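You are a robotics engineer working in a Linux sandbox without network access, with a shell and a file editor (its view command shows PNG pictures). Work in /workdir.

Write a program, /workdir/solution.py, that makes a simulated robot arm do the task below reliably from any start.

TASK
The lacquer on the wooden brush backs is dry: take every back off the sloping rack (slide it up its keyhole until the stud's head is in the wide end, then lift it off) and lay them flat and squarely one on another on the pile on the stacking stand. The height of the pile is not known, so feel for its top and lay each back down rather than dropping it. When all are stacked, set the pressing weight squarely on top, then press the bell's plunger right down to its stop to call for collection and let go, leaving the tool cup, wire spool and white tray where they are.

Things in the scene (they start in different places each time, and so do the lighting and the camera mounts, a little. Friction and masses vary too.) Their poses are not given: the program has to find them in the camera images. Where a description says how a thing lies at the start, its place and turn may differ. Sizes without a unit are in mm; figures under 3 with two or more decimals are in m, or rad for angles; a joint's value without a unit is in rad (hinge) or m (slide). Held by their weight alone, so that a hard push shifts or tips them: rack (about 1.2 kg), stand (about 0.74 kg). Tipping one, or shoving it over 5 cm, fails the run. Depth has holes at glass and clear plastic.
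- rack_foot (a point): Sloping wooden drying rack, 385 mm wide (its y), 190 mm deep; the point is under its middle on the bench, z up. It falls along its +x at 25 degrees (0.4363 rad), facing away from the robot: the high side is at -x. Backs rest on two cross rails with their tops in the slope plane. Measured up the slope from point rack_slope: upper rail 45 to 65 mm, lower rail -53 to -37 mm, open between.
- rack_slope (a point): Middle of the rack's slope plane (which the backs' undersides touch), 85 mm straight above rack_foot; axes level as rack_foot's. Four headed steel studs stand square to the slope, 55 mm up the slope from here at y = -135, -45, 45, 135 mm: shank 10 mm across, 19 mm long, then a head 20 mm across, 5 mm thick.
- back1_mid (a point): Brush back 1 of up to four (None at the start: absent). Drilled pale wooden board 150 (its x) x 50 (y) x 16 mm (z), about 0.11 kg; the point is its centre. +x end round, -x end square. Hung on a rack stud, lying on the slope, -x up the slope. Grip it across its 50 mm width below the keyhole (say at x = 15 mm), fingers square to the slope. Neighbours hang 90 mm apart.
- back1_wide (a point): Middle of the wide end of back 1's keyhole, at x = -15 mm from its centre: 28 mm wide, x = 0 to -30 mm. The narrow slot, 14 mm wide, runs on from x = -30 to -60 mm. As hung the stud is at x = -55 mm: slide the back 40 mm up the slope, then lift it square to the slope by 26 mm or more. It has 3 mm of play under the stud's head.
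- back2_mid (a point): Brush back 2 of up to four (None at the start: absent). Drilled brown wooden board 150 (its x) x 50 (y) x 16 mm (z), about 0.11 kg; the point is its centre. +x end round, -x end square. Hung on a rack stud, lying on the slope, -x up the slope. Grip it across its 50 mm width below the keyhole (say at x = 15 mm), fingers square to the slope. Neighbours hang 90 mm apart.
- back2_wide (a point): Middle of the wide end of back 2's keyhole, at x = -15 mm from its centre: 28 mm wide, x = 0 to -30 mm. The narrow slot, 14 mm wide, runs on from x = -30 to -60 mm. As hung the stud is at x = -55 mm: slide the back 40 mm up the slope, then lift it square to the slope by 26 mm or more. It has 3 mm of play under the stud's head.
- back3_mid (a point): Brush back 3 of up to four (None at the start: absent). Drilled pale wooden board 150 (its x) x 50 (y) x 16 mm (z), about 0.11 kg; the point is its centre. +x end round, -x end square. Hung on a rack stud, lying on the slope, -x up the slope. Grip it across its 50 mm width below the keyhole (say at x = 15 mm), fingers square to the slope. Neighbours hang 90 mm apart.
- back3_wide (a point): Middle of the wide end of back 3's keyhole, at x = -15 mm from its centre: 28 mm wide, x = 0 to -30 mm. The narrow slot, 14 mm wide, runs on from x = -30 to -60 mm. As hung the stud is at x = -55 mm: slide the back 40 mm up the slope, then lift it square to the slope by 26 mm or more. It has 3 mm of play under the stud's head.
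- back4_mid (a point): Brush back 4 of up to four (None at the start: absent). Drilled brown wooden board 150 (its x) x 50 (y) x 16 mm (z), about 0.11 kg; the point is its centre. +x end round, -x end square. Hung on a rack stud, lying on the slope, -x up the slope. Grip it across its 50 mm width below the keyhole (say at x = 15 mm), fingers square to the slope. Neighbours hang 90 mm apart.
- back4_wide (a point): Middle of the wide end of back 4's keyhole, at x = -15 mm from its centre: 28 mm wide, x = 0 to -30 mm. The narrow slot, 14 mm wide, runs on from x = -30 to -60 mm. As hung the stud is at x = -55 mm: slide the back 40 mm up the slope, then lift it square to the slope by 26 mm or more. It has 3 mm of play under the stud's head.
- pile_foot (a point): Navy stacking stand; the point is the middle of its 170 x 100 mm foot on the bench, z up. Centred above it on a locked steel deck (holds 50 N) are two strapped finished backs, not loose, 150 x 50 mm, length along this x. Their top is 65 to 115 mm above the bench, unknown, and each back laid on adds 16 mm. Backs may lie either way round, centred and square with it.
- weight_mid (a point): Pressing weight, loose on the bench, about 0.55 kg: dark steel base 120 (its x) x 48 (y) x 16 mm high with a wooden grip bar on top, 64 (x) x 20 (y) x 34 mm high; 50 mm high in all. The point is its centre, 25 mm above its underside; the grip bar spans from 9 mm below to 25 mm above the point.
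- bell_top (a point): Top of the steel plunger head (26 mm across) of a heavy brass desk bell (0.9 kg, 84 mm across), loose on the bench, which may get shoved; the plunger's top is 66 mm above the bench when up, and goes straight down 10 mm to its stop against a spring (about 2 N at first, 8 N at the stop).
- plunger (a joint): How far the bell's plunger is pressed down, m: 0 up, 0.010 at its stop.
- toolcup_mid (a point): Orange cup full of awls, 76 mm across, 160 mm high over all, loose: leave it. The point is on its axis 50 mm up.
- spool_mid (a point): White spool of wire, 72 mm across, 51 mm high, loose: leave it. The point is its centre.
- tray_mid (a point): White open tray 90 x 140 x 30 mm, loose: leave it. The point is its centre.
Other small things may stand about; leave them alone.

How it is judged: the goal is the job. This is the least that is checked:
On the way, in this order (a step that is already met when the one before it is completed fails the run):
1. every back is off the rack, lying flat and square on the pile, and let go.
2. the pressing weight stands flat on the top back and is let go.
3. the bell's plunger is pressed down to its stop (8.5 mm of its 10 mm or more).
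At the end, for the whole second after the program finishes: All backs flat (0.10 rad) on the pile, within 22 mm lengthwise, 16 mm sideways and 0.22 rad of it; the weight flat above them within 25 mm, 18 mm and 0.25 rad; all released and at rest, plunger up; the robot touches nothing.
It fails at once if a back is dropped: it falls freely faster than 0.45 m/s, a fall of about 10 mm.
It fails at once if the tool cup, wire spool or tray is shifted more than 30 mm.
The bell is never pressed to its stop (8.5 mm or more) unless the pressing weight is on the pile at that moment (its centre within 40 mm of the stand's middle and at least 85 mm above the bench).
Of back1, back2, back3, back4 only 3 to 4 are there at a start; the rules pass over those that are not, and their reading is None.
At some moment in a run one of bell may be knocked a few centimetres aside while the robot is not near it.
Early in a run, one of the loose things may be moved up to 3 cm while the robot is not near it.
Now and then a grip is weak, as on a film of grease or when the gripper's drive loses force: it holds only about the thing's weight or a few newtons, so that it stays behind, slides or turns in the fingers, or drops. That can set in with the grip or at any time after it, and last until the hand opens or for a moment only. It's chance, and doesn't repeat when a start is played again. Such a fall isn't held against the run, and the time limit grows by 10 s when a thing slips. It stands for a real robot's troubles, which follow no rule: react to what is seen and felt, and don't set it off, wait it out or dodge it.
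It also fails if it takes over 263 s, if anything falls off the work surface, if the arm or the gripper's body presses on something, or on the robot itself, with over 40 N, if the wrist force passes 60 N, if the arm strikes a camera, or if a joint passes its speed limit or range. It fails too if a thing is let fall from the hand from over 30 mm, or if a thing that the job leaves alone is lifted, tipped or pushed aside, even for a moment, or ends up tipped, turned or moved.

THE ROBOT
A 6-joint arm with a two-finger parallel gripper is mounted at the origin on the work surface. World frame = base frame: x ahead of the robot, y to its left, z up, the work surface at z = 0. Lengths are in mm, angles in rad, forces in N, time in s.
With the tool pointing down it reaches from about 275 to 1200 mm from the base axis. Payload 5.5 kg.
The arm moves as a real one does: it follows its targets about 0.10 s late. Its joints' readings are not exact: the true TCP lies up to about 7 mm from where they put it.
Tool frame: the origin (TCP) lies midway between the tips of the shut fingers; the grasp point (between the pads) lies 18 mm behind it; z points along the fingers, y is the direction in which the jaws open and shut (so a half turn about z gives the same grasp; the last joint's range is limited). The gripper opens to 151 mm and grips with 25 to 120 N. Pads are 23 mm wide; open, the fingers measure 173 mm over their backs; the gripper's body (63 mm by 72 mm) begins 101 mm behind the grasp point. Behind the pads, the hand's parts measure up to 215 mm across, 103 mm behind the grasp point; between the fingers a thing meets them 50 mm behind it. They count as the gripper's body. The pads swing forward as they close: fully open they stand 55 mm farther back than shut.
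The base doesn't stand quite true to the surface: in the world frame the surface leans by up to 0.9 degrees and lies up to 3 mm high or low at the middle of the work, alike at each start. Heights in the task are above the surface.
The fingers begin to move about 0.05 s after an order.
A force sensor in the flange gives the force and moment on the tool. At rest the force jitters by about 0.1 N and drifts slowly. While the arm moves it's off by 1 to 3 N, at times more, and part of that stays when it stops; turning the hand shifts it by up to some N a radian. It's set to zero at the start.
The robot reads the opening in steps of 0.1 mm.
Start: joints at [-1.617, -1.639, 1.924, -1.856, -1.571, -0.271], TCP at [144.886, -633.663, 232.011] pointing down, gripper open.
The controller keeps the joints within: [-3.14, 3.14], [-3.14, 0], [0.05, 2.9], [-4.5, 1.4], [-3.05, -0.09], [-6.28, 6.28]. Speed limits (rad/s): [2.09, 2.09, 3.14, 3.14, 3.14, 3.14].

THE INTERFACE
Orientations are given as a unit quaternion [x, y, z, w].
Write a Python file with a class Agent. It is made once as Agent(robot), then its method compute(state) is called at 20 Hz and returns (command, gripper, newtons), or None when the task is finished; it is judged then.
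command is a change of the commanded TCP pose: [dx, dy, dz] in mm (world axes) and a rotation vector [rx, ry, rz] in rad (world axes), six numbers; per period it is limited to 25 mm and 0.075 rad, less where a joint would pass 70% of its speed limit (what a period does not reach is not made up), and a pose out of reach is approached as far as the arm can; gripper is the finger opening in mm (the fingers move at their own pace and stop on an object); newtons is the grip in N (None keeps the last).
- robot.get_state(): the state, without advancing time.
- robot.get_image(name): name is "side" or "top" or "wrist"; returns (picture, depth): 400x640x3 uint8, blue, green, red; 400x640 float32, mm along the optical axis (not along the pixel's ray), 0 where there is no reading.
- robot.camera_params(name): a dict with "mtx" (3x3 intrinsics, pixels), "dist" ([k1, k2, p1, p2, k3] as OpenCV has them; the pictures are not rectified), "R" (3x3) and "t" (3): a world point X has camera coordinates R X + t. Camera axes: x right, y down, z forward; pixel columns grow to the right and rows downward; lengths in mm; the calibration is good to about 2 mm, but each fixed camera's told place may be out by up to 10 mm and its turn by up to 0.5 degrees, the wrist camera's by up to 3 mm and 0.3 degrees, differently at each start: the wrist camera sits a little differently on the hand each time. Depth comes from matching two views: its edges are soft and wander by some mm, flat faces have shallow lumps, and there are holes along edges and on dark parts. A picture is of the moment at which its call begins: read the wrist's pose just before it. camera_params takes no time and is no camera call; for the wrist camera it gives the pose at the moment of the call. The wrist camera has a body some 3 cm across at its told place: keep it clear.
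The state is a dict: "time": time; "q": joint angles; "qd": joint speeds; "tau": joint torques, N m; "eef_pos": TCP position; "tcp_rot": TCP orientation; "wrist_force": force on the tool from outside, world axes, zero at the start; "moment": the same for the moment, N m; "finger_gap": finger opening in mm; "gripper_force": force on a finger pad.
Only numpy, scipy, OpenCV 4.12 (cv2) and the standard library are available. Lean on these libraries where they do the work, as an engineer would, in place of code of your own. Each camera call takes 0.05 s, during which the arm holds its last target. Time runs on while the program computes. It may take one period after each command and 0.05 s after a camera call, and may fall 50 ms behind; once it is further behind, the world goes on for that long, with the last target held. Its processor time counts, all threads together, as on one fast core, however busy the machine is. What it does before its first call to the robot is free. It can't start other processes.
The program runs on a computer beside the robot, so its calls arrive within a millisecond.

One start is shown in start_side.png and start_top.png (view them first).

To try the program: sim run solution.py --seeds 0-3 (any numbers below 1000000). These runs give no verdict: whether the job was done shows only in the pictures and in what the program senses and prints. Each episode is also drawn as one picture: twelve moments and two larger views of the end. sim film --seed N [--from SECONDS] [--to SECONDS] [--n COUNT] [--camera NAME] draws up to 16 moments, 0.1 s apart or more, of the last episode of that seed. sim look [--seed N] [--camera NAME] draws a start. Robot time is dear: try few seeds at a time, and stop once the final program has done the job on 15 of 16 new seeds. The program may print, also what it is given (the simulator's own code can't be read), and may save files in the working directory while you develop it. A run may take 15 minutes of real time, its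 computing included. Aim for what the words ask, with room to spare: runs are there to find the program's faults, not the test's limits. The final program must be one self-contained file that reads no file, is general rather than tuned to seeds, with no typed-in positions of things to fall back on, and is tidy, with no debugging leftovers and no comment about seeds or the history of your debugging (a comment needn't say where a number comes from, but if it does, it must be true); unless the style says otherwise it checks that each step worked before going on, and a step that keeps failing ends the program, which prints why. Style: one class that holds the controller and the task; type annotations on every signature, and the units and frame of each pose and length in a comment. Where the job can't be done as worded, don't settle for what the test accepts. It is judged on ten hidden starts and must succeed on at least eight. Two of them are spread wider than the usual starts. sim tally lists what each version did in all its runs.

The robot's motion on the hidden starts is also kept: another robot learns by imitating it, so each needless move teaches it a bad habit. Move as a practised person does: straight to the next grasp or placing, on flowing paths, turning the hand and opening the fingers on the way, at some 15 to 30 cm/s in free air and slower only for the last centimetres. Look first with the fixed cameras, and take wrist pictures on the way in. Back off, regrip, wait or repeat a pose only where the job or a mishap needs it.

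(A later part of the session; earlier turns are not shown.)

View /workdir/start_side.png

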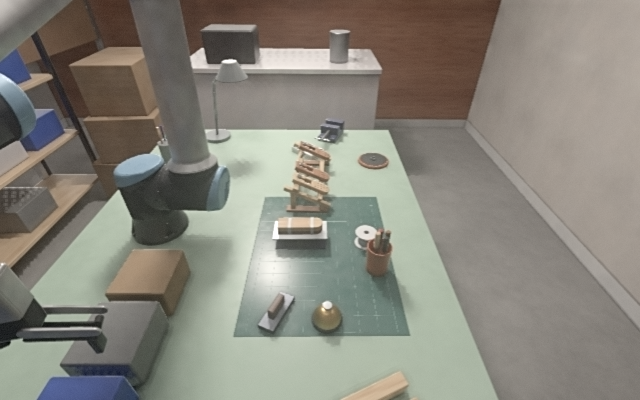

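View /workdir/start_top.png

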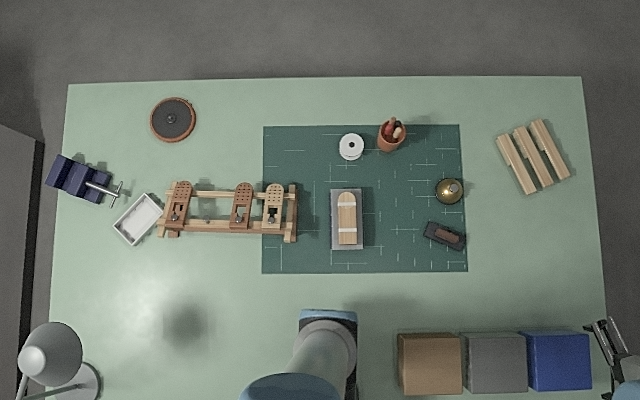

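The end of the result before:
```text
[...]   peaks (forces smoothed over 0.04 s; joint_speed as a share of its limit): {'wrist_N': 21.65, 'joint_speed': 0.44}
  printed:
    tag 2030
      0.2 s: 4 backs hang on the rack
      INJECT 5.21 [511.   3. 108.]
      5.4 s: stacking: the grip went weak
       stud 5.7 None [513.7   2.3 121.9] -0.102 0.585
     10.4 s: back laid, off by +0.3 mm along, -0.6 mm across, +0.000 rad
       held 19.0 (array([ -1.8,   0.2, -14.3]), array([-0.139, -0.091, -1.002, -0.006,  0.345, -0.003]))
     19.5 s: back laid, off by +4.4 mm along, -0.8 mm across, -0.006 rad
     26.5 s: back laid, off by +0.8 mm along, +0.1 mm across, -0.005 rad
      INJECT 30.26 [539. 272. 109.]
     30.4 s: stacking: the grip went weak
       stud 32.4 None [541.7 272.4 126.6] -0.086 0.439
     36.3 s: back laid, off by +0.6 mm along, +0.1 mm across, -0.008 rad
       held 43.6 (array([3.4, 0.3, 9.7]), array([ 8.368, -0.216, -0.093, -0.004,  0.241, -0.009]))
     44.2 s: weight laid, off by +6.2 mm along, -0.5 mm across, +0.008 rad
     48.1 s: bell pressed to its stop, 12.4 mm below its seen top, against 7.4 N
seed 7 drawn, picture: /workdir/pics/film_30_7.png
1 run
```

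```bash
cd /workdir; python3 - <<'E'
from ed import *
sect("LEAST_MATCH =","\n# The hand","")
rep('''    def spot(self, kind: str, chart: tuple[np.ndarray, np.ndarray], near: Optional[Pose] = None) -> Optional[Pose]:
        """Rough frame of a thing standing on the bench: where its relief best fits a height map."""''','''    def spot(self, kind: str, chart: tuple[np.ndarray, np.ndarray], near: Optional[Pose] = None,
             least: float = 0.58) -> Optional[Pose]:
        """Rough frame of a thing on the bench: where its relief best fits a height map, if by a share of `least`."""''')
rep("LEAST_MATCH[kind]","least"); rep("self.spot(kind, chart) for","self.spot(kind, chart, least=0.42) for")
rep("spring < 5","spring < 4")
sect("    def run(self","    def next_kind(",'''    def run(self) -> Steps:
        self.survey()
        self.centre_camera()
        self.report(f"{self.backs} backs hang on the rack")
        while self.laid <= self.backs:
            yield from self.persist(self.stack, "stacking")
        self.target = self.surveyed["bell"]
        yield from self.persist(self.ring, "ringing")

''')
rep('''    def survey(self) -> dict[str, Pose]:
        """Rough frames of the rack, pile, weight and bell from the top camera; notes which studs hold a back."""''','''    def survey(self) -> None:
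        """Place the rack, pile, weight and bell roughly with the top camera, and see which studs hold a back."""''')
rep("""            self.hanging.reverse()
        return found
""","""            self.hanging.reverse()
        self.surveyed, self.pile, self.backs = found, found["pile"], len(self.hanging)
""")
rep("        self.skyline = np.zeros","        self.surveyed: dict[str, Pose] = {}  # rough frames of the things at the start\n        self.skyline = np.zeros")
rep("def approach_rack(self, rack: Pose)","def approach_rack(self)")
rep('''        self.aim_at("back", self.hanging[0])
''','''        rack = self.surveyed["rack"]
''')
rep('''correction[:3, 3]
        self.retarget''','''correction[:3, 3]
        self.target = face
        self.retarget''')
sect("    def approach_weight(","    def stack(",'''    def approach_weight(self) -> Steps:
        """Set off for the weight, and see on the way whether it has been moved."""
        opening = self.opening
        self.aim_at("weight", self.facing_hand(self.surveyed["weight"]))
        self.opening = opening  # until the fingers are clear of the pile
        self.plan_flight(self.target @ self.hold, 35.0)
        yield from self.follow(short=165.0)
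        seen = self.spot("weight", self.height_map(self.look()), self.target)
        self.aim_at("weight", self.target if seen is None else self.facing_hand(seen))
        self.retarget(self.target @ self.hold)

''')
sect('''        """Bring the target onto''',"        while True:",'''        """Bring the next thing onto the pile, and any back that is knocked off it meanwhile."""
        if mishap:
            if self.held is not None:
                yield from self.review_load(self.next_kind())
        elif self.hanging:
            self.aim_at("back", self.hanging.pop(0))
            if not self.laid:
                yield from self.approach_rack()
        else:
            yield from self.approach_weight()
''')
rep('''        self.plan_flight(self.laying_pose(), 8.0)
''','''        self.route = [self.laying_pose()]
        way = self.change(self.lead, self.route[0])
        if np.linalg.norm(way[:2]) > 12 or np.linalg.norm(way[3:]) > 0.1:
            self.plan_flight(self.route[0], 8.0)
''')
save()
E
awk 'length>120{print FNR": "length}' solution.py; cat solution.py | sed -n 1,520p
```

```bash
cd /workdir; sed -n '521,$p' solution.py
```

```text
"""Stack the brush backs from the drying rack, set the weight on them and ring the bell.

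Units: lengths mm, angles rad, forces N, times s.
A pose is a 4x4 matrix, in the world (robot base) frame unless a comment names another frame.
Tool frame: origin at the TCP, z along the fingers, y across the jaws, wrist camera on the +x side.
Face frame of a thing: origin in the middle of its upper face, z out of it, x along its length.
The weight's face is the top of its steel base and the bell's is the top of its plunger. The
rack's frame is level, with its origin on the middle of the upper rail and x towards the low side.
"""
from collections import deque
from itertools import product
from operator import itemgetter
from typing import Any, Callable, Generator, Optional, Sequence

import cv2
import numpy as np
from scipy import ndimage, optimize
from scipy.spatial.transform import Rotation

Pose = np.ndarray
View = dict[str, Any]  # one picture: world "points" (mm, NaN if unread), "wood" mask, "camera", "tcp"
Steps = Generator[np.ndarray, None, Any]  # yields one arm command per period

PERIOD = 0.05  # s

# The things (mm, rad).
THICKNESS = 16.0  # from the face to the underside, of a back and of the weight
WIDTH = {"back": 50.0, "weight": 20.0}  # between the pads
SLOPE = 0.4363
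STUDS_Y = (-135.0, -45.0, 45.0, 135.0)  # rack frame
HUNG_X = -55.0  # stud of a hanging back, face frame
WIDE_X = -15.0  # wide end of the keyhole, face frame
RIM_Y, RIM_WIDTH = 19.5, 11.0  # the strips of wood beside the wide end, face frame
BAR_HEIGHT = 34.0  # grip bar above the weight's face
PLUNGER_TRAVEL = 10.0
# Lowest and highest that the surface over each frame's origin stands above the bench.
STANDS = {"rack": (108.0, 108.0), "pile": (65.0, 180.0), "weight": (50.0, 50.0), "bell": (66.0, 66.0)}

# The hand (mm, N).
LINK = 80.0  # radius on which the pads swing
LINKS_X = 19.3  # face of the outer finger links on the camera's side, tool frame
WRIST = 400.0  # from the TCP back to the arm's wrist
TIPS = {"back": (7.0, 0.0, -12.0), "weight": (0.0, 0.0, 7.0)}  # between the gripping finger tips, face frame
ROOM, SLIM_ROOM = 22.0, 13.0  # by which the open fingers are wider than the target
GRIP = 25.0  # ample for these loads, and light enough to yield in a collision
LEAN_OUT, LEAN_IN = 0.5, 0.15  # rad, of the hand over the pile, away from and towards the base

# Motion (mm, mm/s, mm/s^2, N).
FAST, NEAR, CREEP = 270.0, 90.0, 12.0
ACCELERATION = 600.0
MAX_SHIFT, MAX_TURN = 18.0, 0.06  # mm and rad per period, well within what the arm follows
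JOINT_SPEEDS = np.array([2.09, 2.09, 3.14, 3.14, 3.14, 3.14])  # limits, rad/s
TURN_LEVER = 250.0  # mm of path that one rad of turning counts for
SMOOTHING = 4  # periods over which the commands are averaged
CORNER = 75.0  # reach of a rounded corner
CLEARANCE = 28.0  # over whatever lies below a flight
BUMP_FORCE, SNAG_FORCE, TOUCH_FORCE, PRESS_FORCE = 16.0, 8.0, 3.5, 13.0
ATTEMPTS = 10  # at any one step

# Height map of the bench in front of the robot (mm, world frame).
CELL = 4.0
MAP_CORNER = np.array([0.0, -1000.0])
MAP_SHAPE = (300, 500)


class Agent:
    """Perception, motion control and the task, run as a generator of arm commands."""

    def __init__(self, robot: Any) -> None:
        self.reliefs = {kind: self.make_relief(kind) for kind in STANDS}
        self.outlines = {kind: self.make_outline(kind) for kind in ("back", "weight", "bell")}
        self.robot = robot
        self.state = robot.get_state()
        self.rays = {name: self.make_rays(name) for name in ("top", "wrist")}
        self.camera_shift = np.zeros(3)  # correction of the wrist camera's place, mm, tool frame

        self.commanded = self.tcp()  # pose last sent to the arm
        self.lead = self.tcp()  # pose that runs along the route, ahead of the smoothing
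        self.trail = deque([self.lead] * SMOOTHING, maxlen=SMOOTHING)
        self.route: list[Pose] = []  # TCP poses still to pass
        self.speed = 0.0  # of the lead, mm/s
        self.forces = deque([self.state["wrist_force"]], maxlen=20)  # latest readings, N, world axes
        self.opening = float(self.state["finger_gap"])  # mm
        self.grip = GRIP  # N
        self.firm = False  # whether the pads have kept their force since they closed

        self.surveyed: dict[str, Pose] = {}  # rough frames of the things at the start
        self.skyline = np.zeros((0, 3))  # points on whatever stands on the bench, mm, world
        self.pile = np.eye(4)  # face of the upper strapped back
        self.backs = 0  # backs to be stacked
        self.laid = 0  # things on the pile so far: the backs, then the weight
        self.hanging: list[Pose] = []  # faces of the backs whose turn has not come yet
        self.studs = np.zeros((0, 3))  # where they cross the faces of hanging backs, mm, world
        self.target = np.eye(4)  # face of the thing being dealt with, as last seen
        self.hold = np.eye(4)  # TCP pose that grips the target, in the target's face frame
        self.width = 0.0  # of the target between the pads, mm
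        self.cramped = False  # whether the hand has no room to spare at the target
        self.tried: list[Pose] = []  # holds on the target that could not be reached or lifted
        self.held: Optional[Pose] = None  # face of the thing in the fingers, tool frame
        self.steps = self.run()

    def compute(self, state: dict[str, Any]) -> Optional[tuple[np.ndarray, float, float]]:
        self.state = state
        self.forces.append(state["wrist_force"])
        try:
            command = next(self.steps)
        except StopIteration:
            return None
        except (RuntimeError, LookupError) as reason:
            print(f"Giving up: {reason}.")
            return None
        return command, self.opening, self.grip

    def report(self, text: str) -> None:
        print(f"{self.state['time']:5.1f} s: {text}")

    # ------------------------------------------------------------------ geometry

    @staticmethod
    def pose(place: Sequence[float] = (0.0, 0.0, 0.0), yaw: float = 0.0, pitch: float = 0.0,
             roll: float = 0.0) -> Pose:
        """Pose from a place (mm) and turns (rad) about z, the new y and the new x."""
        result = np.eye(4)
        result[:3, :3] = Rotation.from_euler("ZYX", [yaw, pitch, roll]).as_matrix()
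        result[:3, 3] = place
        return result

    @staticmethod
    def local(frame: Pose, points: np.ndarray) -> np.ndarray:
        """World points (mm) in the given frame."""
        return (points - frame[:3, 3]) @ frame[:3, :3]

    @staticmethod
    def yaw(frame: Pose) -> float:
        return float(np.arctan2(frame[1, 0], frame[0, 0]))

    @staticmethod
    def tilt(frame: Pose) -> float:
        """Angle (rad) between the frame's z axis and the vertical."""
        return float(np.arccos(min(1.0, abs(frame[2, 2]))))

    @staticmethod
    def change(start: Pose, end: Pose) -> np.ndarray:
        """Shift (mm) and rotation vector (rad) from one pose to another, world axes."""
        turn = Rotation.from_matrix(end[:3, :3] @ start[:3, :3].T).as_rotvec()
        return np.concatenate([end[:3, 3] - start[:3, 3], turn])

    @staticmethod
    def changed(start: Pose, change: np.ndarray) -> Pose:
        """The pose after a shift (mm) and a turn (rad) about its own origin, world axes."""
        result = start.copy()
        result[:3, :3] = cv2.Rodrigues(change[3:])[0] @ start[:3, :3]
        result[:3, 3] += change[:3]
        return result

    def blend(self, start: Pose, end: Pose, share: float) -> Pose:
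        return self.changed(start, share * self.change(start, end))

    def levelled(self, face: Pose) -> Pose:
        return self.pose(face[:3, 3], self.yaw(face))

    def facing_hand(self, face: Pose) -> Pose:
        """The face frame or its half turn, whichever points the way the hand does."""
        return face if face[:2, 0] @ self.lead[:2, 0] >= 0 else face @ self.pose(yaw=np.pi)

    @staticmethod
    def fit_plane(points: np.ndarray, bands: Sequence[float]) -> Optional[np.ndarray]:
        """(a, b, c) of the plane z = a x + b y + c near z = 0, fitted in narrowing bands (mm)."""
        design = np.column_stack([points[:, :2], np.ones(len(points))])
        plane = np.zeros(3)
        for band in bands:
            near = np.abs(points[:, 2] - design @ plane) < band
            if near.sum() < 30:
                return None
            plane = np.linalg.lstsq(design[near], points[near, 2], rcond=None)[0]
        return plane

    # ------------------------------------------------------------------ models

    @staticmethod
    def make_relief(kind: str) -> tuple[np.ndarray, np.ndarray]:
        """Points on and round a thing as seen from above, and each one's share in each of its parts.

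        The points' x and y are in the thing's frame and z counts from the surface over its origin (mm).
        """
        if kind == "rack":
            along, y = np.mgrid[-12.5:126:12.5, -180:181:15]
            beside = np.abs(y[..., None] - STUDS_Y).min(axis=-1)
            board = (beside < 20) & (np.abs(along - 40) > 20)
            rail = (beside > 35) & ((along == 0) | (along == 100))
            gap = (beside > 35) & (np.abs(along - 50) < 30) & (np.abs(y) < 135)
            x = along * np.cos(SLOPE) + board * THICKNESS * np.sin(SLOPE)
            z = np.where(gap, -STANDS[kind][0], board * THICKNESS * np.cos(SLOPE) - along * np.sin(SLOPE))
            parts = [board & (along < 40), board & (along > 40), rail | gap]
        elif kind == "pile":
            x, y = np.mgrid[-82.2:83:13.7, -40:41:10]
            top = (np.abs(x) < 75) & (np.abs(y) < 25)
            z = np.where(top, 0.0, -2 * THICKNESS)
            parts = [top, ~top & (y > 0), ~top & (y <= 0)]
        elif kind == "weight":
            x, y = np.mgrid[-72:73:9, -30:31:6]
            bar, base = (np.abs(x) < 32) & (np.abs(y) < 13), (np.abs(x) < 60) & (np.abs(y) < 25)
            z = np.select([bar, base], [0.0, -BAR_HEIGHT], -STANDS[kind][0])
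            parts = [bar & (np.abs(y) < 10), base & ~bar & (np.abs(y) < 22), ~base]
        else:
            x, y = np.mgrid[-49:50:7, -49:50:7]
            radius = np.hypot(x, y)
            z = np.interp(radius, [11, 15, 24, 30, 36, 42], [0, -20, -25, -30, -44, -66])
            parts = [radius < 11, (radius > 15) & (radius < 38), (radius > 44) & (radius < 54)]
        member = np.stack(parts, axis=-1)
        keep = member.any(axis=-1)
        points = np.column_stack([x[keep], y[keep], z[keep]])
        return np.float32(points), np.float32(member[keep] / member[keep].sum(axis=0))

    @staticmethod
    def make_outline(kind: str) -> np.ndarray:
        """Distance (mm) inwards from a face's edge; 1 mm per pixel, columns along x, origin in the middle."""
        half_x, half_y = {"back": (75, 25), "weight": (60, 24), "bell": (13, 13)}[kind]
        y, x = np.mgrid[-half_y - 8:half_y + 9, -half_x - 8:half_x + 9]
        inwards = np.minimum(half_x - np.abs(x), half_y - np.abs(y))
        if kind == "back":
            inwards = np.where(x > half_x - half_y, half_y - np.hypot(x - half_x + half_y, y), inwards)
        elif kind == "bell":
            inwards = half_x - np.hypot(x, y)
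        return inwards.astype(np.float32)

    def make_rays(self, name: str) -> np.ndarray:
        """Each pixel's ray at unit depth, camera frame."""
        camera = self.robot.camera_params(name)
        pixels = np.dstack(np.meshgrid(np.arange(640), np.arange(400))).astype(np.float32)
        flat = cv2.undistortPoints(pixels.reshape(-1, 1, 2), camera["mtx"], camera["dist"])
        return cv2.convertPointsToHomogeneous(flat).reshape(400, 640, 3)

    # ------------------------------------------------------------------ seeing

    def look(self, name: str = "wrist") -> View:
        self.state = self.robot.get_state()
        tcp, camera = self.tcp(), dict(self.robot.camera_params(name))
        picture, depth = self.robot.get_image(name)
        if name == "wrist":
            camera["t"] = camera["t"] - camera["R"] @ tcp[:3, :3] @ self.camera_shift
        depth = np.where(depth > 0, depth, np.float32(np.nan))
        to_world = np.column_stack([camera["R"].T, -camera["R"].T @ camera["t"]])
        points = cv2.transform(self.rays[name] * depth[..., None], to_world)
        wood = picture[..., 2] > np.float32(1.06) * picture[..., 1]
        return {"points": points, "wood": wood, "camera": camera, "tcp": tcp}

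    def centre_camera(self) -> None:
        """Find the error in the wrist camera's place from the outer links of the wide open hand."""
        view = self.look()
        x, y, z = self.local(view["tcp"], view["points"][200:].reshape(-1, 3)).T  # mm, tool frame
        links = (np.abs(x - LINKS_X) < 5) & (np.abs(y) < 120) & (np.abs(z + 125) < 45)
        if links.sum() > 1000:
            error = np.median(x[links]) - LINKS_X, np.percentile(y[links], [0.5, 99.5]).mean()
            self.camera_shift[:2] = -np.clip(error, -3.0, 3.0)

    def height_map(self, view: View) -> tuple[np.ndarray, np.ndarray]:
        """Heights above the bench (mm, NaN where unseen), and the bench's plane in the world."""
        points = view["points"].reshape(-1, 3)
        points = points[np.abs(points[:, 2] - 105) < 135]
        rows, columns = ((points[:, :2] - MAP_CORNER) / CELL + 0.5).astype(int).T
        inside = (rows > 0) & (rows < MAP_SHAPE[0]) & (columns > 0) & (columns < MAP_SHAPE[1])
        bench = self.fit_plane(points[::37][inside[::37]], (25.0, 10.0, 5.0))
        if bench is None:
            raise RuntimeError("the bench is not in view")
        cells = (rows * MAP_SHAPE[1] + columns)[inside]
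        above = (points[:, 2] - points[:, :2] @ bench[:2] - bench[2])[inside]
        counts = np.bincount(cells, minlength=np.prod(MAP_SHAPE))
        heights = np.bincount(cells, above, len(counts)) / np.where(counts, counts, np.nan)
        return heights.reshape(MAP_SHAPE).astype(np.float32), bench

    def spot(self, kind: str, chart: tuple[np.ndarray, np.ndarray], near: Optional[Pose] = None,
             least: float = 0.58) -> Optional[Pose]:
        """Rough frame of a thing on the bench: where its relief best fits a height map, if by a share of `least`."""
        heights, bench = chart
        (relief, shares), (low, high) = self.reliefs[kind], STANDS[kind]
        cells = np.argwhere((heights > low - 12) & (heights < high + 10))
        places = MAP_CORNER + CELL * cells
        if near is None:
            wanted = np.linalg.norm(places, axis=1) > 250
        else:
            wanted = np.linalg.norm(places - near[:2, 3], axis=1) < (40 if kind == "rack" else 100)
        if kind != "bell":
            wanted &= cells.sum(axis=1) % 2 == 0
        cells, places = cells[wanted] @ (MAP_SHAPE[1], 1), places[wanted]
        if not len(cells):
            return None
        tops = np.clip(heights.take(cells), low, high)
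        if kind == "bell":
            yaws = np.zeros(1)
        elif kind != "weight" and near is not None:
            yaws = self.yaw(near) + np.linspace(-0.15, 0.15, 7)
        else:
            yaws = np.arange(-1.0, 1.01, 0.04) if kind == "rack" else np.arange(-1.6, 1.55, 0.1)
        best, found = least, None
        for yaw in yaws:
            offsets = np.rint(relief[:, :2] @ self.pose(yaw=yaw)[:2, :2].T / CELL).astype(int)
            misfit = heights.take(cells[:, None] + offsets @ (MAP_SHAPE[1], 1), mode="clip")
            misfit -= tops[:, None] + relief[:, 2]
            agreement = cv2.patchNaNs(np.maximum(1 - (misfit / 12) ** 2, 0), 0.3)
            scores = np.cbrt((agreement @ shares).prod(axis=1))
            i = scores.argmax()
            if scores[i] > best:
                z = tops[i] + places[i] @ bench[:2] + bench[2] - (BAR_HEIGHT if kind == "weight" else 0)
                best, found = scores[i], self.pose((*places[i], z), yaw)
        return found

    def rectify(self, view: View, face: Pose, shape: Sequence[int]) -> np.ndarray:
        """What the camera sees through each mm^2 of a face's plane, as points in the face frame (mm)."""
        camera = view["camera"]
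        corner = face @ (-(shape[1] // 2), -(shape[0] // 2), 0, 1)
        to_camera = np.column_stack([camera["R"] @ face[:3, :2], camera["R"] @ corner[:3] + camera["t"]])
        maps = cv2.initUndistortRectifyMap(camera["mtx"], camera["dist"], np.linalg.pinv(to_camera), np.eye(3),
                                           (shape[1], shape[0]), cv2.CV_32FC1)
        seen = cv2.remap(view["points"], *maps, cv2.INTER_NEAREST, borderValue=(np.nan,) * 3)
        return cv2.transform(seen, np.linalg.inv(face)[:3])

    def fit_face(self, view: View, kind: str, guess: Pose, reach: int = 24,
                 noise: float = 2.5) -> tuple[Optional[Pose], float]:
        """Exact frame of a face up to `reach` mm from a guess (None if it is not there), and the fit's score.

        Points within `noise` mm of the face's plane count as lying on it.
        """
        outline, face = self.outlines[kind], guess
        for _ in range(2):
            points = self.rectify(view, face, outline.shape)[outline > 3][::3]
            close = points[np.abs(points[:, 2]) < 10, 2]
            if len(close) < 30:
                return None, 0.0
            rise = np.percentile(close, 60)
            plane = np.zeros(3) if kind == "bell" else self.fit_plane(points - (0, 0, rise), (6.0, noise, noise))
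            if plane is None:
                return None, 0.0
            face = face @ self.pose((0, 0, rise + plane[2]), 0, -np.arctan(plane[0]), np.arctan(plane[1]))

        # Evidence is 1 on the plane, -1 where the camera sees past it and 0 where it is hidden.
        z = self.rectify(view, face, np.add(outline.shape, 2 * reach))[..., 2]
        evidence = np.where(z < 1.6 * noise, np.clip(z + noise, -1, 1), 0).astype(np.float32)
        smooth = cv2.GaussianBlur(evidence, (0, 0), 1.2)
        middle = (evidence.shape[1] // 2, evidence.shape[0] // 2)
        trials = []
        for degrees in range(-9, 10, 3):
            turned = cv2.warpAffine(smooth, cv2.getRotationMatrix2D(middle, degrees, 1), smooth.shape[::-1])
            _, score, _, (column, row) = cv2.minMaxLoc(cv2.matchTemplate(turned, np.sign(outline), cv2.TM_CCORR))
            trials.append((score, column - reach, row - reach, degrees))
        grid = np.indices(outline.shape) - np.reshape(outline.shape, (2, 1, 1)) // 2
        edge = (np.abs(outline) < 4.5) & (grid.sum(axis=0) % 3 == 0)
        edge_grid, edge_side = grid[:, edge], np.sign(outline[edge])

        def read(image: np.ndarray, where: np.ndarray, fit: np.ndarray) -> np.ndarray:
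            """The image under outline pixels that are placed by fit = (x mm, y mm, degrees)."""
            cos, sin = np.cos(np.radians(fit[2])), np.sin(np.radians(fit[2]))
            moved = np.array([[cos, sin], [-sin, cos]]) @ where + [[middle[1] + fit[1]], [middle[0] + fit[0]]]
            return ndimage.map_coordinates(image, moved, order=2, prefilter=False)

        def cost(fit: np.ndarray) -> float:
            return -float(read(smooth, edge_grid, fit) @ edge_side)

        start = np.array(max(trials)[1:], float)
        simplex = start + np.vstack([np.zeros(3), np.eye(3)])
        best = optimize.minimize(cost, start, method="Nelder-Mead",
                                 options={"initial_simplex": simplex, "xatol": 0.1, "fatol": 1.0, "maxfev": 60})
        inside = read(evidence, grid[:, outline > 2][:, ::5], best.x)
        outside = read(evidence, grid[:, outline < -3][:, ::5], best.x)
        on, past = np.mean(inside > 0.5), np.mean(inside < -0.5)
        if on < 0.25 or past > 0.45 * on or np.mean(outside > 0.5) > 0.25:
            return None, 0.0
        return face @ self.pose((best.x[0], best.x[1], 0), np.radians(best.x[2])), -best.fun / len(edge_side)

    def fit_level(self, view: View, kind: str, count: int) -> Optional[Pose]:
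        """Face, either way round, of the thing at a level of the pile, if it is in plain view."""
        fits = [self.fit_face(view, kind, self.level(count) @ self.pose(yaw=yaw), 40) for yaw in (0.0, np.pi)]
        face, score = max(fits, key=itemgetter(1))
        return face if score > 0.5 else None

    def find_stud(self, view: View, face: Pose) -> Optional[np.ndarray]:
        """Where a stud passes through a back's keyhole (mm, world), if its whole head is in view."""
        x, y, z = self.rectify(view, face, (61, 181)).reshape(-1, 3).T  # mm, face frame
        head = (np.abs(z - 8.5) < 3) & (np.abs(y) < 17) & (x > -72) & (x < 5)
        if not 220 < head.sum() < 450:
            return None
        return (face @ (np.median(x[head]), np.median(y[head]), 0, 1))[:3]

    def hooking_stud(self, view: View, face: Pose, untouched: bool) -> Optional[np.ndarray]:
        """The stud (mm, world) that a back hangs on, if any. One that a finger hides is known from the rack."""
        stud = (face @ (HUNG_X, 0, 0, 1))[:3] if untouched else self.find_stud(view, face)
        offsets = np.abs(self.local(face, self.studs) - (-30, 0, 0))  # from the middle of the keyhole, mm
        nearest = offsets.sum(axis=1).argmin()
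        if stud is not None:
            self.studs[nearest] = stud
        elif (offsets[nearest] > (42, 18, 10)).any():
            return None
        return self.studs[nearest]

    def find_held(self, view: View, kind: str) -> Optional[Pose]:
        """Face of the gripped thing in the tool frame; it may have swung about the line between the pads."""
        pads = self.pose((0, 0, -10))  # tool frame
        for swing in (0.0, 0.25, -0.25, 0.5, -0.5, 0.75, -0.75, 1.0, -1.0):
            guess = view["tcp"] @ pads @ self.pose(pitch=swing) @ np.linalg.inv(pads) @ self.held
            face, _ = self.fit_face(view, kind, guess)
            if face is not None:
                held = np.linalg.inv(view["tcp"]) @ face
                if abs(held[1, 3] - self.held[1, 3]) < 6 and abs(held[1, 1]) > 0.99:
                    return held
        return None

    def find_loose_back(self, view: View) -> Optional[Pose]:
        """Face of a back that lies anywhere but in its place on the rack or the pile."""
        smooth = cv2.blur(cv2.medianBlur(cv2.patchNaNs(view["points"].copy()), 3), (3, 3))[::2, ::2].copy()
        normals = np.cross(cv2.Sobel(smooth, -1, 0, 1), cv2.Sobel(smooth, -1, 1, 0))
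        normals /= np.linalg.norm(normals, axis=2, keepdims=True) + 1e-6
        wood = cv2.medianBlur(view["wood"].astype(np.uint8), 7)[::2, ::2] > 0
        flat = wood & (np.linalg.norm(cv2.blur(normals, (3, 3)), axis=2) > 0.95)
        flat &= (normals[..., 2] > 0.3) & (np.abs(smooth[..., 2] - 105) < 110)
        for face in [*self.hanging, *map(self.level, range(self.laid + 1))]:
            flat[flat] = (np.abs(self.local(face, smooth[flat])) > (82, 32, 7)).any(axis=1)
        room = cv2.distanceTransform(flat.astype(np.uint8), cv2.DIST_L2, 3)
        patches, count = ndimage.label(room > 2)
        camera = view["camera"]
        best, found = 0.42, None
        for seed in ndimage.maximum_position(room, patches, range(1, count + 1)) if count else ():
            pixel = 2 * (camera["R"] @ smooth[seed] + camera["t"])[2] / camera["mtx"][0, 0]  # mm
            if not 9 < room[seed] * pixel < 32 or np.linalg.norm(smooth[seed][:2] - view["tcp"][:2, 3]) > 480:
                continue
            frame = self.pose(smooth[seed])
            normal = np.median(normals[patches == patches[seed]], axis=0)
            frame[:3, :3] = Rotation.align_vectors(normal, (0, 0, 1))[0].as_matrix()
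            for yaw in np.arange(0, 2 * np.pi, 0.3):
                # The broadest flat patch of a back lies midway between its keyhole and its round end.
                face, score = self.fit_face(view, "back", frame @ self.pose(yaw=yaw) @ self.pose((-37, 0, 0)))
                if score > best:
                    keyhole = self.rectify(view, face @ self.pose((WIDE_X, 0, 0)), (19, 19))[..., 2]
                    if np.mean(np.abs(keyhole) < 2) < 0.5:
                        best, found = score, face
        return found

    def find_loose_weight(self, view: View) -> Optional[Pose]:
        """Face of the weight, whether it stands on the bench or askew on the pile."""
        face = self.spot("weight", self.height_map(view))
        if face is not None and self.fit_face(view, "weight", face)[0] is not None:
            return face
        fits = [self.fit_face(view, "weight", self.level(self.laid + 1) @ self.pose(yaw=yaw), 45)
                for yaw in np.arange(-0.9, 1.0, 0.3)]
        return max(fits, key=itemgetter(1))[0]

    def survey(self) -> None:
        """Place the rack, pile, weight and bell roughly with the top camera, and see which studs hold a back."""
        view = self.look("top")
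        chart = self.height_map(view)
        heights = chart[0]
        found = {kind: self.spot(kind, chart, least=0.42) for kind in STANDS}
        for kind, frame in found.items():
            if frame is None:
                raise RuntimeError(f"the {kind} is not to be seen")
        fits = [self.fit_face(view, "back", found["pile"] @ self.pose(yaw=yaw), noise=8.0) for yaw in (0.0, np.pi)]
        top = max(fits, key=itemgetter(1))[0]
        if top is not None:
            found["pile"] = self.levelled(top)
        standing = (heights > 15) & (heights < 180)
        places = MAP_CORNER + CELL * np.argwhere(standing)
        self.skyline = np.column_stack([places, heights[standing]])[np.linalg.norm(places, axis=1) > 290]
        for y in STUDS_Y:
            face = found["rack"] @ self.pose(pitch=SLOPE) @ self.pose((-HUNG_X, y, THICKNESS))
            self.studs = np.vstack([self.studs, (face @ (HUNG_X, 0, 0, 1))[:3]])
            patch = self.rectify(view, face @ self.pose((20, 0, 0)), (25, 25))
            if np.mean(np.abs(patch[..., 2]) < 12) > 0.5:
                self.hanging.append(face)
        if not self.hanging:
            raise RuntimeError("no back is to be seen on the rack")
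        # Starting at the pile's end, no back is ever carried over another.
        if self.local(found["rack"], found["pile"][:3, 3])[1] > 0:
            self.hanging.reverse()
        self.surveyed, self.pile, self.backs = found, found["pile"], len(self.hanging)

    # ------------------------------------------------------------------ moving

    def tcp(self) -> Pose:
        result = self.pose(self.state["eef_pos"])
        result[:3, :3] = Rotation.from_quat(self.state["tcp_rot"]).as_matrix()
        return result

    def tick(self, periods: int = 1) -> Steps:
        """Command the running mean of the lead's latest poses."""
        for _ in range(periods):
            self.trail.append(self.lead)
            command = np.mean([self.change(self.commanded, pose) for pose in self.trail], axis=0)
            command /= max(1.0, np.linalg.norm(command[:3]) / MAX_SHIFT, np.linalg.norm(command[3:]) / MAX_TURN)
            self.commanded = self.changed(self.commanded, command)
            yield command
            if self.held is not None:
                self.watch_grip()

    def watch_grip(self) -> None:
        """Fail when the load leaves the fingers, and at the moment when the pads lose their force."""
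        gone = self.state["finger_gap"] < self.width - 7
        if gone or (self.firm and self.state["gripper_force"] < 0.65 * self.grip):
            self.firm = False
            self.held = None if gone else self.held
            if self.speed < 2 * NEAR:
                self.halt()
            raise RuntimeError("the load slipped out of the fingers" if gone else "the grip went weak")

    def halt(self) -> None:
        """Drop the route and stay where the arm is now."""
        self.lead, self.route, self.speed = self.tcp(), [], 0.0
        self.trail.extend([self.lead] * SMOOTHING)

    def legs(self, lever: float = TURN_LEVER) -> np.ndarray:
        """Length (mm) of each leg of the route, a turn counting for `lever` mm per rad."""
        poses = np.array([self.lead, *self.route])
        cosines = (np.einsum("nij,nij->n", poses[1:, :3, :3], poses[:-1, :3, :3]) - 1) / 2
        shifts = np.linalg.norm(np.diff(poses[:, :3, 3], axis=0), axis=1)
        return np.maximum(shifts, lever * np.arccos(np.clip(cosines, -1, 1)))

    def joint_load(self) -> float:
        """The largest share of its speed limit at which a joint runs."""
        return float(np.max(np.abs(self.state["qd"]) / JOINT_SPEEDS))

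    def advance(self, top_speed: float, end_speed: float) -> Steps:
        """Move the lead along the route for one period; speeds in mm/s."""
```

```text
        legs = self.legs()
        braking = np.sqrt(end_speed ** 2 + ACCELERATION * legs.sum())
        change = ACCELERATION * PERIOD * (1 if self.joint_load() < 0.42 else -1)
        self.speed = min(top_speed, braking, max(self.speed + change, CREEP))
        stride = self.speed * PERIOD
        for leg in legs:
            if leg > stride:
                self.lead = self.blend(self.lead, self.route[0], stride / leg)
                break
            self.lead = self.route.pop(0)
            stride -= leg
        yield from self.tick()
        if self.joint_load() > 0.64:
            # The controller may have cut commands short, so count on from where the arm comes to rest.
            self.trail.extend([self.commanded] * SMOOTHING)
            self.lead = self.commanded
            yield from self.tick(6)
            self.halt()
            self.commanded = self.lead
            raise RuntimeError("the arm could not keep up")

    def step(self, top_speed: float = FAST, end_speed: float = 0.0, limit: float = BUMP_FORCE) -> Steps:
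        """Advance for one period; on a sudden push of over `limit` N, give way and fail."""
        yield from self.advance(top_speed, end_speed)
        push = self.forces[-1] - np.median(self.forces, axis=0)
        if np.linalg.norm(push) > limit:
            self.halt()
            self.lead = self.pose(3 * push / np.linalg.norm(push)) @ self.lead
            yield from self.tick(SMOOTHING + 2)
            raise RuntimeError("the hand met something")

    def follow(self, top_speed: float = FAST, end_speed: float = 0.0, short: float = 0.0,
               limit: float = BUMP_FORCE) -> Steps:
        """Follow the route until `short` mm are left."""
        while self.route and self.legs(0.0).sum() >= short:
            yield from self.step(top_speed, end_speed, limit)

    def move(self, goal: Pose, top_speed: float, end_speed: float = 0.0, limit: float = BUMP_FORCE) -> Steps:
        """Go straight to a TCP pose."""
        self.route = [goal]
        yield from self.follow(top_speed, end_speed, limit=limit)

    def backed_off(self, tool: Pose, distance: float) -> Pose:
        """The TCP pose drawn back by a distance (mm) along the fingers."""
        return tool @ self.pose((0, 0, -distance))

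    def rounded(self, before: Pose, corner: Pose, after: Pose) -> list[Pose]:
        """TCP poses on a parabola that rounds a corner."""
        sides = [self.change(corner, end) for end in (before, after)]
        into, out = (side * CORNER / max(CORNER, np.linalg.norm(side[:3])) for side in sides)
        return [self.changed(corner, (1 - u) ** 2 * into + u ** 2 * out) for u in np.linspace(0, 1, 11)]

    def plan_flight(self, goal: Pose, straight: float) -> None:
        """Route up, over all that is in the way and down to a TCP pose, the last `straight` mm along the fingers."""
        start, span = self.lead[:2, 3], goal[:2, 3] - self.lead[:2, 3]
        entry = self.backed_off(goal, straight)
        crest = [self.level(self.laid) @ (x, 0, BAR_HEIGHT * (self.laid > self.backs), 1) for x in (-75, 0, 75)]
        peaks = np.vstack([self.skyline, np.array(crest)[:, :3]])
        along = np.clip((peaks[:, :2] - start) @ span / max(span @ span, 1.0), 0, 1)
        below = np.linalg.norm(peaks[:, :2] - start - along[:, None] * span, axis=1) < 95
        cruise = peaks[below, 2].max(initial=0.0) + CLEARANCE  # TCP height, mm
        if self.held is not None:
            cruise += self.held[2, 3] + THICKNESS + 75 * abs(self.held[2, 0])
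        up = self.backed_off(self.lead, max(0.0, (self.lead[2, 3] - cruise) / self.lead[2, 2]))
        over = self.backed_off(entry, max(20.0, (entry[2, 3] - cruise) / entry[2, 2]))
        middle = self.blend(up, over, 0.5)
        self.route = [*self.rounded(self.lead, up, middle), *self.rounded(middle, over, entry), entry, goal]

    def retarget(self, goal: Pose) -> None:
        """Bend the route to a new last TCP pose; the bend is done within the first half of what is left."""
        if not self.route:
            self.route = [goal]
        travelled = np.cumsum(self.legs()) + 1e-6
        correction = goal @ np.linalg.inv(self.route[-1])
        self.route = [self.blend(pose, correction @ pose, min(1.0, 2 * way / travelled[-1]))
                      for pose, way in zip(self.route, travelled)]

    def feel_down(self, depth: float, force: float, rest: float) -> Steps:
        """Creep down at most `depth` mm; returns whether the upward force rose `force` N over its `rest` value."""
        self.route = [self.pose((0, 0, -depth)) @ self.lead]
        for _ in range(int(depth / (CREEP * PERIOD)) + 2 * SMOOTHING):
            yield from self.advance(CREEP, CREEP)
            if self.forces[-1][2] - rest > force:
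                self.halt()
                return True
        return False

    def resting_force(self) -> float:
        """Upward force reading (N) of the last moments, as a zero for feeling."""
        return float(np.median(np.array(self.forces)[-5:, 2]))

    def close_fingers(self) -> Steps:
        """Grip the target, the harder the farther from its middle, so that it does not swing."""
        self.opening, self.grip = 0.0, max(GRIP, 1.6 * abs(self.hold[0, 3]))
        for _ in range(12):
            yield from self.tick()
            if self.state["gripper_force"] > 0.85 * self.grip and -5 < self.state["finger_gap"] - self.width < 1.5:
                self.held, self.firm = np.linalg.inv(self.hold), True
                return
        raise RuntimeError("the fingers got no firm grip")

    def let_go(self) -> Steps:
        """Open the fingers; returns as soon as the pads are clear."""
        self.held, self.opening = None, self.width + (SLIM_ROOM if self.cramped else ROOM)
        for _ in range(20):
            if self.state["finger_gap"] > self.width + 7:
                return
            yield from self.tick()
        raise RuntimeError("the fingers do not open")

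    # ------------------------------------------------------------------ gripping poses

    @staticmethod
    def swing(gap: float) -> float:
        """How far (mm) the finger tips stand behind the TCP when `gap` mm apart."""
        return LINK - float(np.sqrt(LINK ** 2 - (gap / 2) ** 2))

    def make_hold(self, tips: Sequence[float], width: float, lean: float = 0.0, yaw: float = 0.0) -> Pose:
        """TCP pose, face frame, with the finger tips `width` mm apart at a place (mm), leaning lengthwise (rad)."""
        place = np.add(tips, (0, 0, 10 * abs(np.sin(lean))))
        return self.pose(place, pitch=lean) @ self.pose((0, 0, -self.swing(width)), yaw, roll=np.pi)

    def aim_at(self, kind: str, face: Pose, yaw: float = 0.0) -> None:
        """Make a thing the target, to be gripped in the usual way, with the hand turned by `yaw` (0 or pi)."""
        self.target, self.width, self.cramped = face, WIDTH[kind], False
        self.hold, self.opening = self.make_hold(TIPS[kind], self.width, yaw=yaw), self.width + ROOM

    def aim_at_loose_back(self, view: View, face: Pose) -> bool:
        """Make a fallen back the target, with the grip that keeps the hand clearest of its surroundings.

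        Where there is no room to span the back, one finger goes into the keyhole and grips the rim.
        Returns False if every grip is blocked.
        """
        points = view["points"][::3, ::3].reshape(-1, 3)
        points = points[(np.linalg.norm(points - face[:3, 3], axis=1) < 260) & (points[:, 2] < 210)]
        points = points[(np.abs(self.local(face, points) + (0, 0, 8)) > (78, 28, 11)).any(axis=1)]
        usual_x, _, tips_z = TIPS["back"]
        grips = [*product((usual_x, -15, 25, -40, 45), (0,), (WIDTH["back"],), (0, 0.3, -0.3, 0.5, -0.5),
                          (ROOM, SLIM_ROOM)),
                 *product((WIDE_X,), (RIM_Y, -RIM_Y), (RIM_WIDTH,), (0, 0.25, -0.25), (SLIM_ROOM,))]
        options = []
        for (along, across, width, lean, room), yaw in product(grips, (0, np.pi)):
            hold = self.make_hold((along, across, tips_z), width, lean, yaw)
            tool, half = face @ hold, (width + room) / 2
            x, y, z = self.local(tool, points).T  # mm, tool frame
            breadth = half + np.interp(-z, [45, 68], [12, 34])  # swept by the hand on its way in
            depth = np.interp(-z, [45, 60, 110, 120], [14, 23, 23, 40])
            hand = (z < -1 - self.swing(width)) & (np.abs(y) < breadth) & (np.abs(x) < depth)
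            camera = (np.abs(x - 80) < 50) & (np.abs(y) < 55) & (z < -195)
            hits = np.count_nonzero(hand | camera)
            if hits < 12 and np.linalg.norm(self.backed_off(tool, WRIST)[:2, 3]) > 300:
                cost = (hits + abs(along - usual_x) / 10 + abs(across) / 8 + 8 * abs(lean) + (room < ROOM)
                        + 30 * max(0.0, self.tilt(tool) - 0.5) + np.linalg.norm(self.change(self.lead, tool)[3:])
                        + 6 * sum(np.allclose(hold[:, 3], tried[:, 3]) for tried in self.tried))
                options.append((cost, hold, width, room))
        if not options:
            return False
        _, self.hold, self.width, room = min(options, key=itemgetter(0))
        self.target, self.opening, self.cramped = face, self.width + room, room < ROOM
        return True

    # ------------------------------------------------------------------ the pile

    def level(self, count: int) -> Pose:
        """Where the face of the pile's top belongs with `count` things laid on it."""
        return self.pile @ self.pose((0, 0, THICKNESS * count))

    def misplacement(self, face: Pose, count: int) -> np.ndarray:
        """Offset of a face from a level of the pile: along, across, up (mm), turn and tilt (rad)."""
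        turn = (self.yaw(face) - self.yaw(self.pile) + np.pi / 2) % np.pi - np.pi / 2
        return np.array([*self.local(self.level(count), face[:3, 3]), turn, self.tilt(face)])

    def lies_square(self, face: Pose, count: int) -> bool:
        return bool((np.abs(self.misplacement(face, count)) < (10, 7, 6, 0.09, 0.06)).all())

    def count_as_laid(self, kind: str, face: Optional[Pose]) -> bool:
        """Add a thing to the pile's count if it is seen lying square on top."""
        if face is None or not self.lies_square(face, self.laid + 1):
            return False
        self.laid += 1
        along, across, _, turn, _ = self.misplacement(face, self.laid)
        self.report(f"{kind} laid, off by {along:+.1f} mm along, {across:+.1f} mm across, {turn:+.3f} rad")
        return True

    def locate_pile(self, view: View) -> None:
        """Place the pile from its top, if that is in view; once begun it is only followed if it has moved."""
        top = self.fit_level(view, "back", self.laid)
        if top is not None and self.tilt(top) < 0.1 and not (self.laid and self.lies_square(top, self.laid)):
            self.pile = self.levelled(top) @ self.pose((0, 0, -THICKNESS * self.laid))

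    def recount_pile(self, view: View) -> None:
        """Strike backs that a mishap has knocked off or askew from the pile's count."""
        for count in range(self.laid, -1, -1):
            top = self.fit_level(view, "back", count)
            if top is not None:
                self.laid = count if self.lies_square(top, count) else max(0, count - 1)
                return

    def laying_pose(self) -> Pose:
        """TCP pose that holds the gripped thing square over the pile and as flat as may be, 4 mm clear."""
        place = self.level(self.laid + 1)
        if place[:2, 1] @ (self.lead @ self.held)[:2, 1] < 0:
            place = place @ self.pose(yaw=np.pi)
        tool = place @ np.linalg.inv(self.held)
        excess = max(0.0, self.tilt(tool) - (LEAN_OUT if tool[:2, 2] @ tool[:2, 3] < 0 else LEAN_IN))
        upright = tool @ self.pose(pitch=-np.sign(tool[2, 0]) * excess)
        return self.pose((0, 0, 4 + 90 * np.sin(excess))) @ upright

    # ------------------------------------------------------------------ the task

    def run(self) -> Steps:
        self.survey()
        self.centre_camera()
        self.report(f"{self.backs} backs hang on the rack")
        while self.laid <= self.backs:
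            yield from self.persist(self.stack, "stacking")
        self.target = self.surveyed["bell"]
        yield from self.persist(self.ring, "ringing")

    def next_kind(self) -> str:
        return "back" if self.laid < self.backs else "weight"

    def persist(self, step: Callable[[bool], Steps], name: str) -> Steps:
        """Run a step until it works; it is told whether a mishap went before."""
        for attempt in range(ATTEMPTS):
            try:
                yield from step(attempt > 0)
                return
            except RuntimeError as reason:
                self.report(f"{name}: {reason}")
                self.route, self.speed = [], 0.0
        raise RuntimeError(f"{name} failed {ATTEMPTS} times running")

    def approach_rack(self) -> Steps:
        """Set off for the first back, and place the rack anew once the wrist camera sees it."""
        rack = self.surveyed["rack"]
        self.plan_flight(self.target @ self.hold, 35.0)
        yield from self.follow(short=200.0)
        view = self.look()
        seen = self.spot("rack", self.height_map(view), rack)
        rough = self.target if seen is None else seen @ np.linalg.inv(rack) @ self.target
        face, _ = self.fit_face(view, "back", rough)
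        face = rough if face is None else face
        correction = face @ np.linalg.inv(self.target)
        self.hanging = [correction @ other for other in self.hanging]
        self.studs = self.studs @ correction[:3, :3].T + correction[:3, 3]
        self.target = face
        self.retarget(face @ self.hold)

    def approach_weight(self) -> Steps:
        """Set off for the weight, and see on the way whether it has been moved."""
        opening = self.opening
        self.aim_at("weight", self.facing_hand(self.surveyed["weight"]))
        self.opening = opening  # until the fingers are clear of the pile
        self.plan_flight(self.target @ self.hold, 35.0)
        yield from self.follow(short=165.0)
        seen = self.spot("weight", self.height_map(self.look()), self.target)
        self.aim_at("weight", self.target if seen is None else self.facing_hand(seen))
        self.retarget(self.target @ self.hold)

    def stack(self, mishap: bool) -> Steps:
        """Bring the next thing onto the pile, and any back that is knocked off it meanwhile."""
        if mishap:
            if self.held is not None:
                yield from self.review_load(self.next_kind())
        elif self.hanging:
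            self.aim_at("back", self.hanging.pop(0))
            if not self.laid:
                yield from self.approach_rack()
        else:
            yield from self.approach_weight()
        while True:
            if self.held is None:
                lies_well = mishap and (yield from self.search())
                if not lies_well:
                    yield from self.pick(self.next_kind(), not mishap)
            if self.held is not None:
                yield from self.lay(self.next_kind())
            if self.laid + len(self.hanging) >= self.backs:
                return
            mishap = True

    def review_load(self, kind: str) -> Steps:
        """After a mishap on the way, see how the load sits; a weakly held one that is barely lifted is put back."""
        self.see_load(self.look(), kind)
        start = self.target @ np.linalg.inv(self.held)  # TCP pose with the load where it was picked up
        way = self.change(self.lead, start)
        if not self.firm and self.tilt(self.target) < 0.1 and np.linalg.norm(way[:2]) < 20:
            yield from self.move(self.pose((0, 0, min(0.0, way[2] + 4))) @ self.lead, NEAR, CREEP, SNAG_FORCE)
            yield from self.feel_down(5.0, TOUCH_FORCE, self.resting_force())
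            self.held = None

    def overlook(self, place: np.ndarray) -> Steps:
        """Rise to where the wrist camera has a free view of a place (x, y in mm, world); returns the view."""
        outwards = place / np.linalg.norm(place)
        station = outwards * max(340.0, np.linalg.norm(place) + 20)
        self.plan_flight(self.pose((*station, 330), np.arctan2(place[1], place[0]), roll=np.pi), 0.0)
        yield from self.follow()
        yield from self.tick(SMOOTHING)
        return self.look()

    def search(self) -> Steps:
        """Find the target again after a mishap and aim at it; returns True if it lies well on the pile."""
        kind = self.next_kind()
        yield from self.let_go()
        yield from self.tick(SMOOTHING)
        view, lost = self.look(), self.tcp()[:2, 3]
        face, _ = self.fit_face(view, kind, self.target, 48)
        if face is not None and not self.tried:
            self.target = face
            return self.count_as_laid(kind, face)
        if self.count_as_laid(kind, self.fit_level(view, kind, self.laid + 1)):
            return True
        for offset in ((0, 0), (90, 130), (90, -130), (-130, 60)):  # of the place looked at, mm, world
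            view = yield from self.overlook(lost + offset)
            if self.count_as_laid(kind, self.fit_level(view, kind, self.laid + 1)):
                return True
            self.recount_pile(view)
            kind = self.next_kind()
            face = self.find_loose_back(view) if kind == "back" else self.find_loose_weight(view)
            if face is not None and kind == "weight":
                self.aim_at(kind, self.facing_hand(face))
                return False
            if face is not None and self.aim_at_loose_back(view, face):
                return False
        raise LookupError(f"the {kind} is nowhere to be seen lying so that it can be gripped")

    def straddles_target(self) -> bool:
        """Whether the fingers are on either side of the target, so that they can go straight to the grip."""
        grasp = self.target @ self.hold
        return bool((np.abs(self.local(grasp, self.lead[:3, 3])) < (50, 6, 30)).all()
                    and np.linalg.norm(self.change(self.lead, grasp)[3:]) < 0.2)

    def pick(self, kind: str, untouched: bool) -> Steps:
        """Grip the target, placing it anew on the way in, and free it from its stud if it is on one."""
        if self.straddles_target():
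            self.route = [self.target @ self.hold]
        elif not self.route:
            self.plan_flight(self.target @ self.hold, 35.0)
        self.tried.append(self.hold)
        yield from self.follow(1.5 * NEAR if self.cramped else FAST, short=62.0)
        view = self.look()
        face, _ = self.fit_face(view, kind, self.target)
        if face is None:
            raise RuntimeError(f"the {kind} is not where it was seen")
        self.target = face
        stud = self.hooking_stud(view, face, untouched) if kind == "back" else None
        self.retarget(face @ self.hold)
        yield from self.follow(FAST if untouched else 3 * CREEP if self.cramped else NEAR)
        yield from self.tick(SMOOTHING - 1)
        unloaded = self.forces[-1]
        self.tried.pop()
        yield from self.close_fingers()
        if stud is not None:
            yield from self.unhook(stud)
            yield from self.lift(self.pose(32 * (self.lead @ self.held)[:3, 2]) @ self.lead, unloaded)
        elif kind == "back":
            yield from self.lift(self.backed_off(self.lead, 70.0 if self.cramped else 30.0), unloaded)
        self.tried.clear()

    def unhook(self, stud: np.ndarray) -> Steps:
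        """Slide the gripped back, just off the rails, until its wide end is at the stud (mm, world).

        A back that was let go near the end of the slide has sunk behind the lower rail, and is righted too.
        """
        try:
            for _ in range(4):
                face = self.lead @ self.held
                free = self.pose(stud, self.yaw(face), SLOPE) @ self.pose((-WIDE_X, 0, 1.3))
                error = np.abs(self.local(face, stud)[:2] - (WIDE_X, 0))  # mm, face frame
                if (error < (3.2, 2.5)).all() and abs(self.tilt(face) - SLOPE) < 0.05:
                    return
                goal = free @ np.linalg.inv(self.held)
                self.route = [self.backed_off(self.blend(self.lead, goal, 0.1), 1.0), goal]
                yield from self.follow(NEAR)
                yield from self.tick(SMOOTHING - 1)
                view = self.look()
                held = self.find_held(view, "back")
                if held is None or np.linalg.norm(held[:3, 3] - self.held[:3, 3]) > 5:
                    raise RuntimeError("the back slid in the fingers")
                self.held = held
                seen = self.find_stud(view, view["tcp"] @ held)
                if seen is not None:
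                    stud = seen - free[:3, 2] * ((seen - stud) @ free[:3, 2])
            raise RuntimeError("the stud does not come into the wide end")
        except RuntimeError:
            self.held = None
            raise

    def lift(self, goal: Pose, unloaded: np.ndarray) -> Steps:
        """Lift the gripped back to a TCP pose; if it snags or the grip fails, put it down again.

        `unloaded` is the force reading with empty fingers (N, world axes).
        """
        start, self.route = self.lead, [goal]
        way = goal[:3, 3] - start[:3, 3]
        try:
            while self.route:
                yield from self.step(1.5 * NEAR, 1.5 * NEAR)
                if (unloaded - self.forces[-1]) @ way > SNAG_FORCE * np.linalg.norm(way):
                    self.halt()
                    self.tried.append(self.hold)
                    raise RuntimeError("the back is caught")
        except RuntimeError:
            try:
                if self.held is not None:
                    yield from self.move(start, 2 * CREEP)
            finally:
                self.held = None
            raise

    def see_load(self, view: View, kind: str) -> None:
        held = self.find_held(view, kind)
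        self.held = self.held if held is None else held

    def check_load(self, view: View, kind: str) -> None:
        """See how the load sits in the fingers and steer for the pile accordingly."""
        self.see_load(view, kind)
        goal = self.laying_pose()
        error = self.change(self.route[-1] if self.route else self.lead, goal)
        if abs(self.held[2, 0]) > 0.1 and np.linalg.norm(error[3:5]) > 0.1:
            self.report(f"the {kind} has turned in the fingers")
            self.plan_flight(goal, 8.0)
        else:
            self.retarget(goal)

    def lay(self, kind: str) -> Steps:
        """Carry the gripped thing to the pile, feel it down, let go and check how it lies."""
        self.route = [self.laying_pose()]
        way = self.change(self.lead, self.route[0])
        if np.linalg.norm(way[:2]) > 12 or np.linalg.norm(way[3:]) > 0.1:
            self.plan_flight(self.route[0], 8.0)
        if np.linalg.norm(self.lead[:2, 3] - self.pile[:2, 3]) > 100:
            while self.route and np.linalg.norm(self.lead[:2, 3] - self.pile[:2, 3]) > 100:
                yield from self.step()
            view = self.look()
            if kind == "back":
                self.locate_pile(view)
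            self.check_load(view, kind)
        yield from self.follow(end_speed=CREEP, short=22.0)
        self.check_load(self.look(), kind)
        yield from self.follow(0.75 * NEAR, CREEP, limit=SNAG_FORCE)
        yield from self.set_down(kind)
        left = self.levelled(self.lead @ self.held)
        yield from self.let_go()
        yield from self.move(self.backed_off(self.lead, 35.0), FAST, FAST)
        if not self.count_as_laid(kind, self.fit_face(self.look(), kind, left)[0]):
            self.aim_at(kind, left, 0.0 if left[:3, 0] @ self.lead[:3, 0] > 0 else np.pi)
            raise RuntimeError(f"the {kind} does not lie square on the pile")

    def set_down(self, kind: str) -> Steps:
        """Lower the load until the pile carries it. One that hangs askew is pressed flat."""
        for _ in range(3):
            _, _, height, _, tilt = self.misplacement(self.lead @ self.held, self.laid + 1)
            askew = tilt > 0.06
            felt = yield from self.feel_down(max(height, 0.0) + 6, PRESS_FORCE if askew else TOUCH_FORCE,
                                             self.resting_force())
            if felt and not askew and self.misplacement(self.lead @ self.held, self.laid + 1)[2] < 3:
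                return
            self.see_load(self.look(), kind)
            _, _, height, _, tilt = self.misplacement(self.tcp() @ self.held, self.laid + 1)
            if height < 5 and tilt < 0.08:
                return
        raise RuntimeError(f"the {kind} does not come to rest on the pile")

    def ring(self, mishap: bool) -> Steps:
        """Press the plunger to its stop with the shut finger tips, and let it up again."""
        if mishap:
            view = yield from self.overlook(self.target[:2, 3])
            seen = self.spot("bell", self.height_map(view))
            if seen is None:
                raise RuntimeError("the bell is not to be seen")
            self.target = seen
        hand = self.pose((0, 0, 3), self.yaw(self.lead), roll=np.pi)  # TCP from the plunger's top, world axes
        self.plan_flight(self.pose(self.target[:3, 3]) @ hand, 20.0)
        yield from self.follow(short=150.0)
        seen = self.spot("bell", self.height_map(self.look()), self.target)
        if seen is not None:
            self.target = seen
            self.retarget(self.pose(seen[:3, 3]) @ hand)
        yield from self.follow(short=70.0)
        view = self.look()
        seen = self.spot("bell", self.height_map(view), self.target)
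        top, _ = self.fit_face(view, "bell", self.target if seen is None else seen, 10)
        if top is None:
            raise RuntimeError("the bell is not where it was seen")
        self.target, self.opening, self.grip = top, 0.0, GRIP
        self.retarget(self.pose(top[:3, 3]) @ hand)
        yield from self.follow(end_speed=2 * CREEP)
        rest = self.resting_force()
        yield from self.move(self.backed_off(self.lead, -7.0), 2 * CREEP, CREEP)
        stopped = yield from self.feel_down(PLUNGER_TRAVEL + 4, PRESS_FORCE, rest)
        travel, spring = top[2, 3] - self.lead[2, 3], self.resting_force() - rest  # mm, N
        yield from self.tick(2)
        yield from self.move(self.backed_off(self.lead, 45.0), FAST, limit=np.inf)
        yield from self.tick(SMOOTHING + 2)
        if not stopped or travel < PLUNGER_TRAVEL - 4.5 or spring < 4:
            raise RuntimeError("the plunger did not reach its stop")
        self.report(f"bell pressed to its stop, {travel:.1f} mm below its seen top, against {spring:.1f} N")
```

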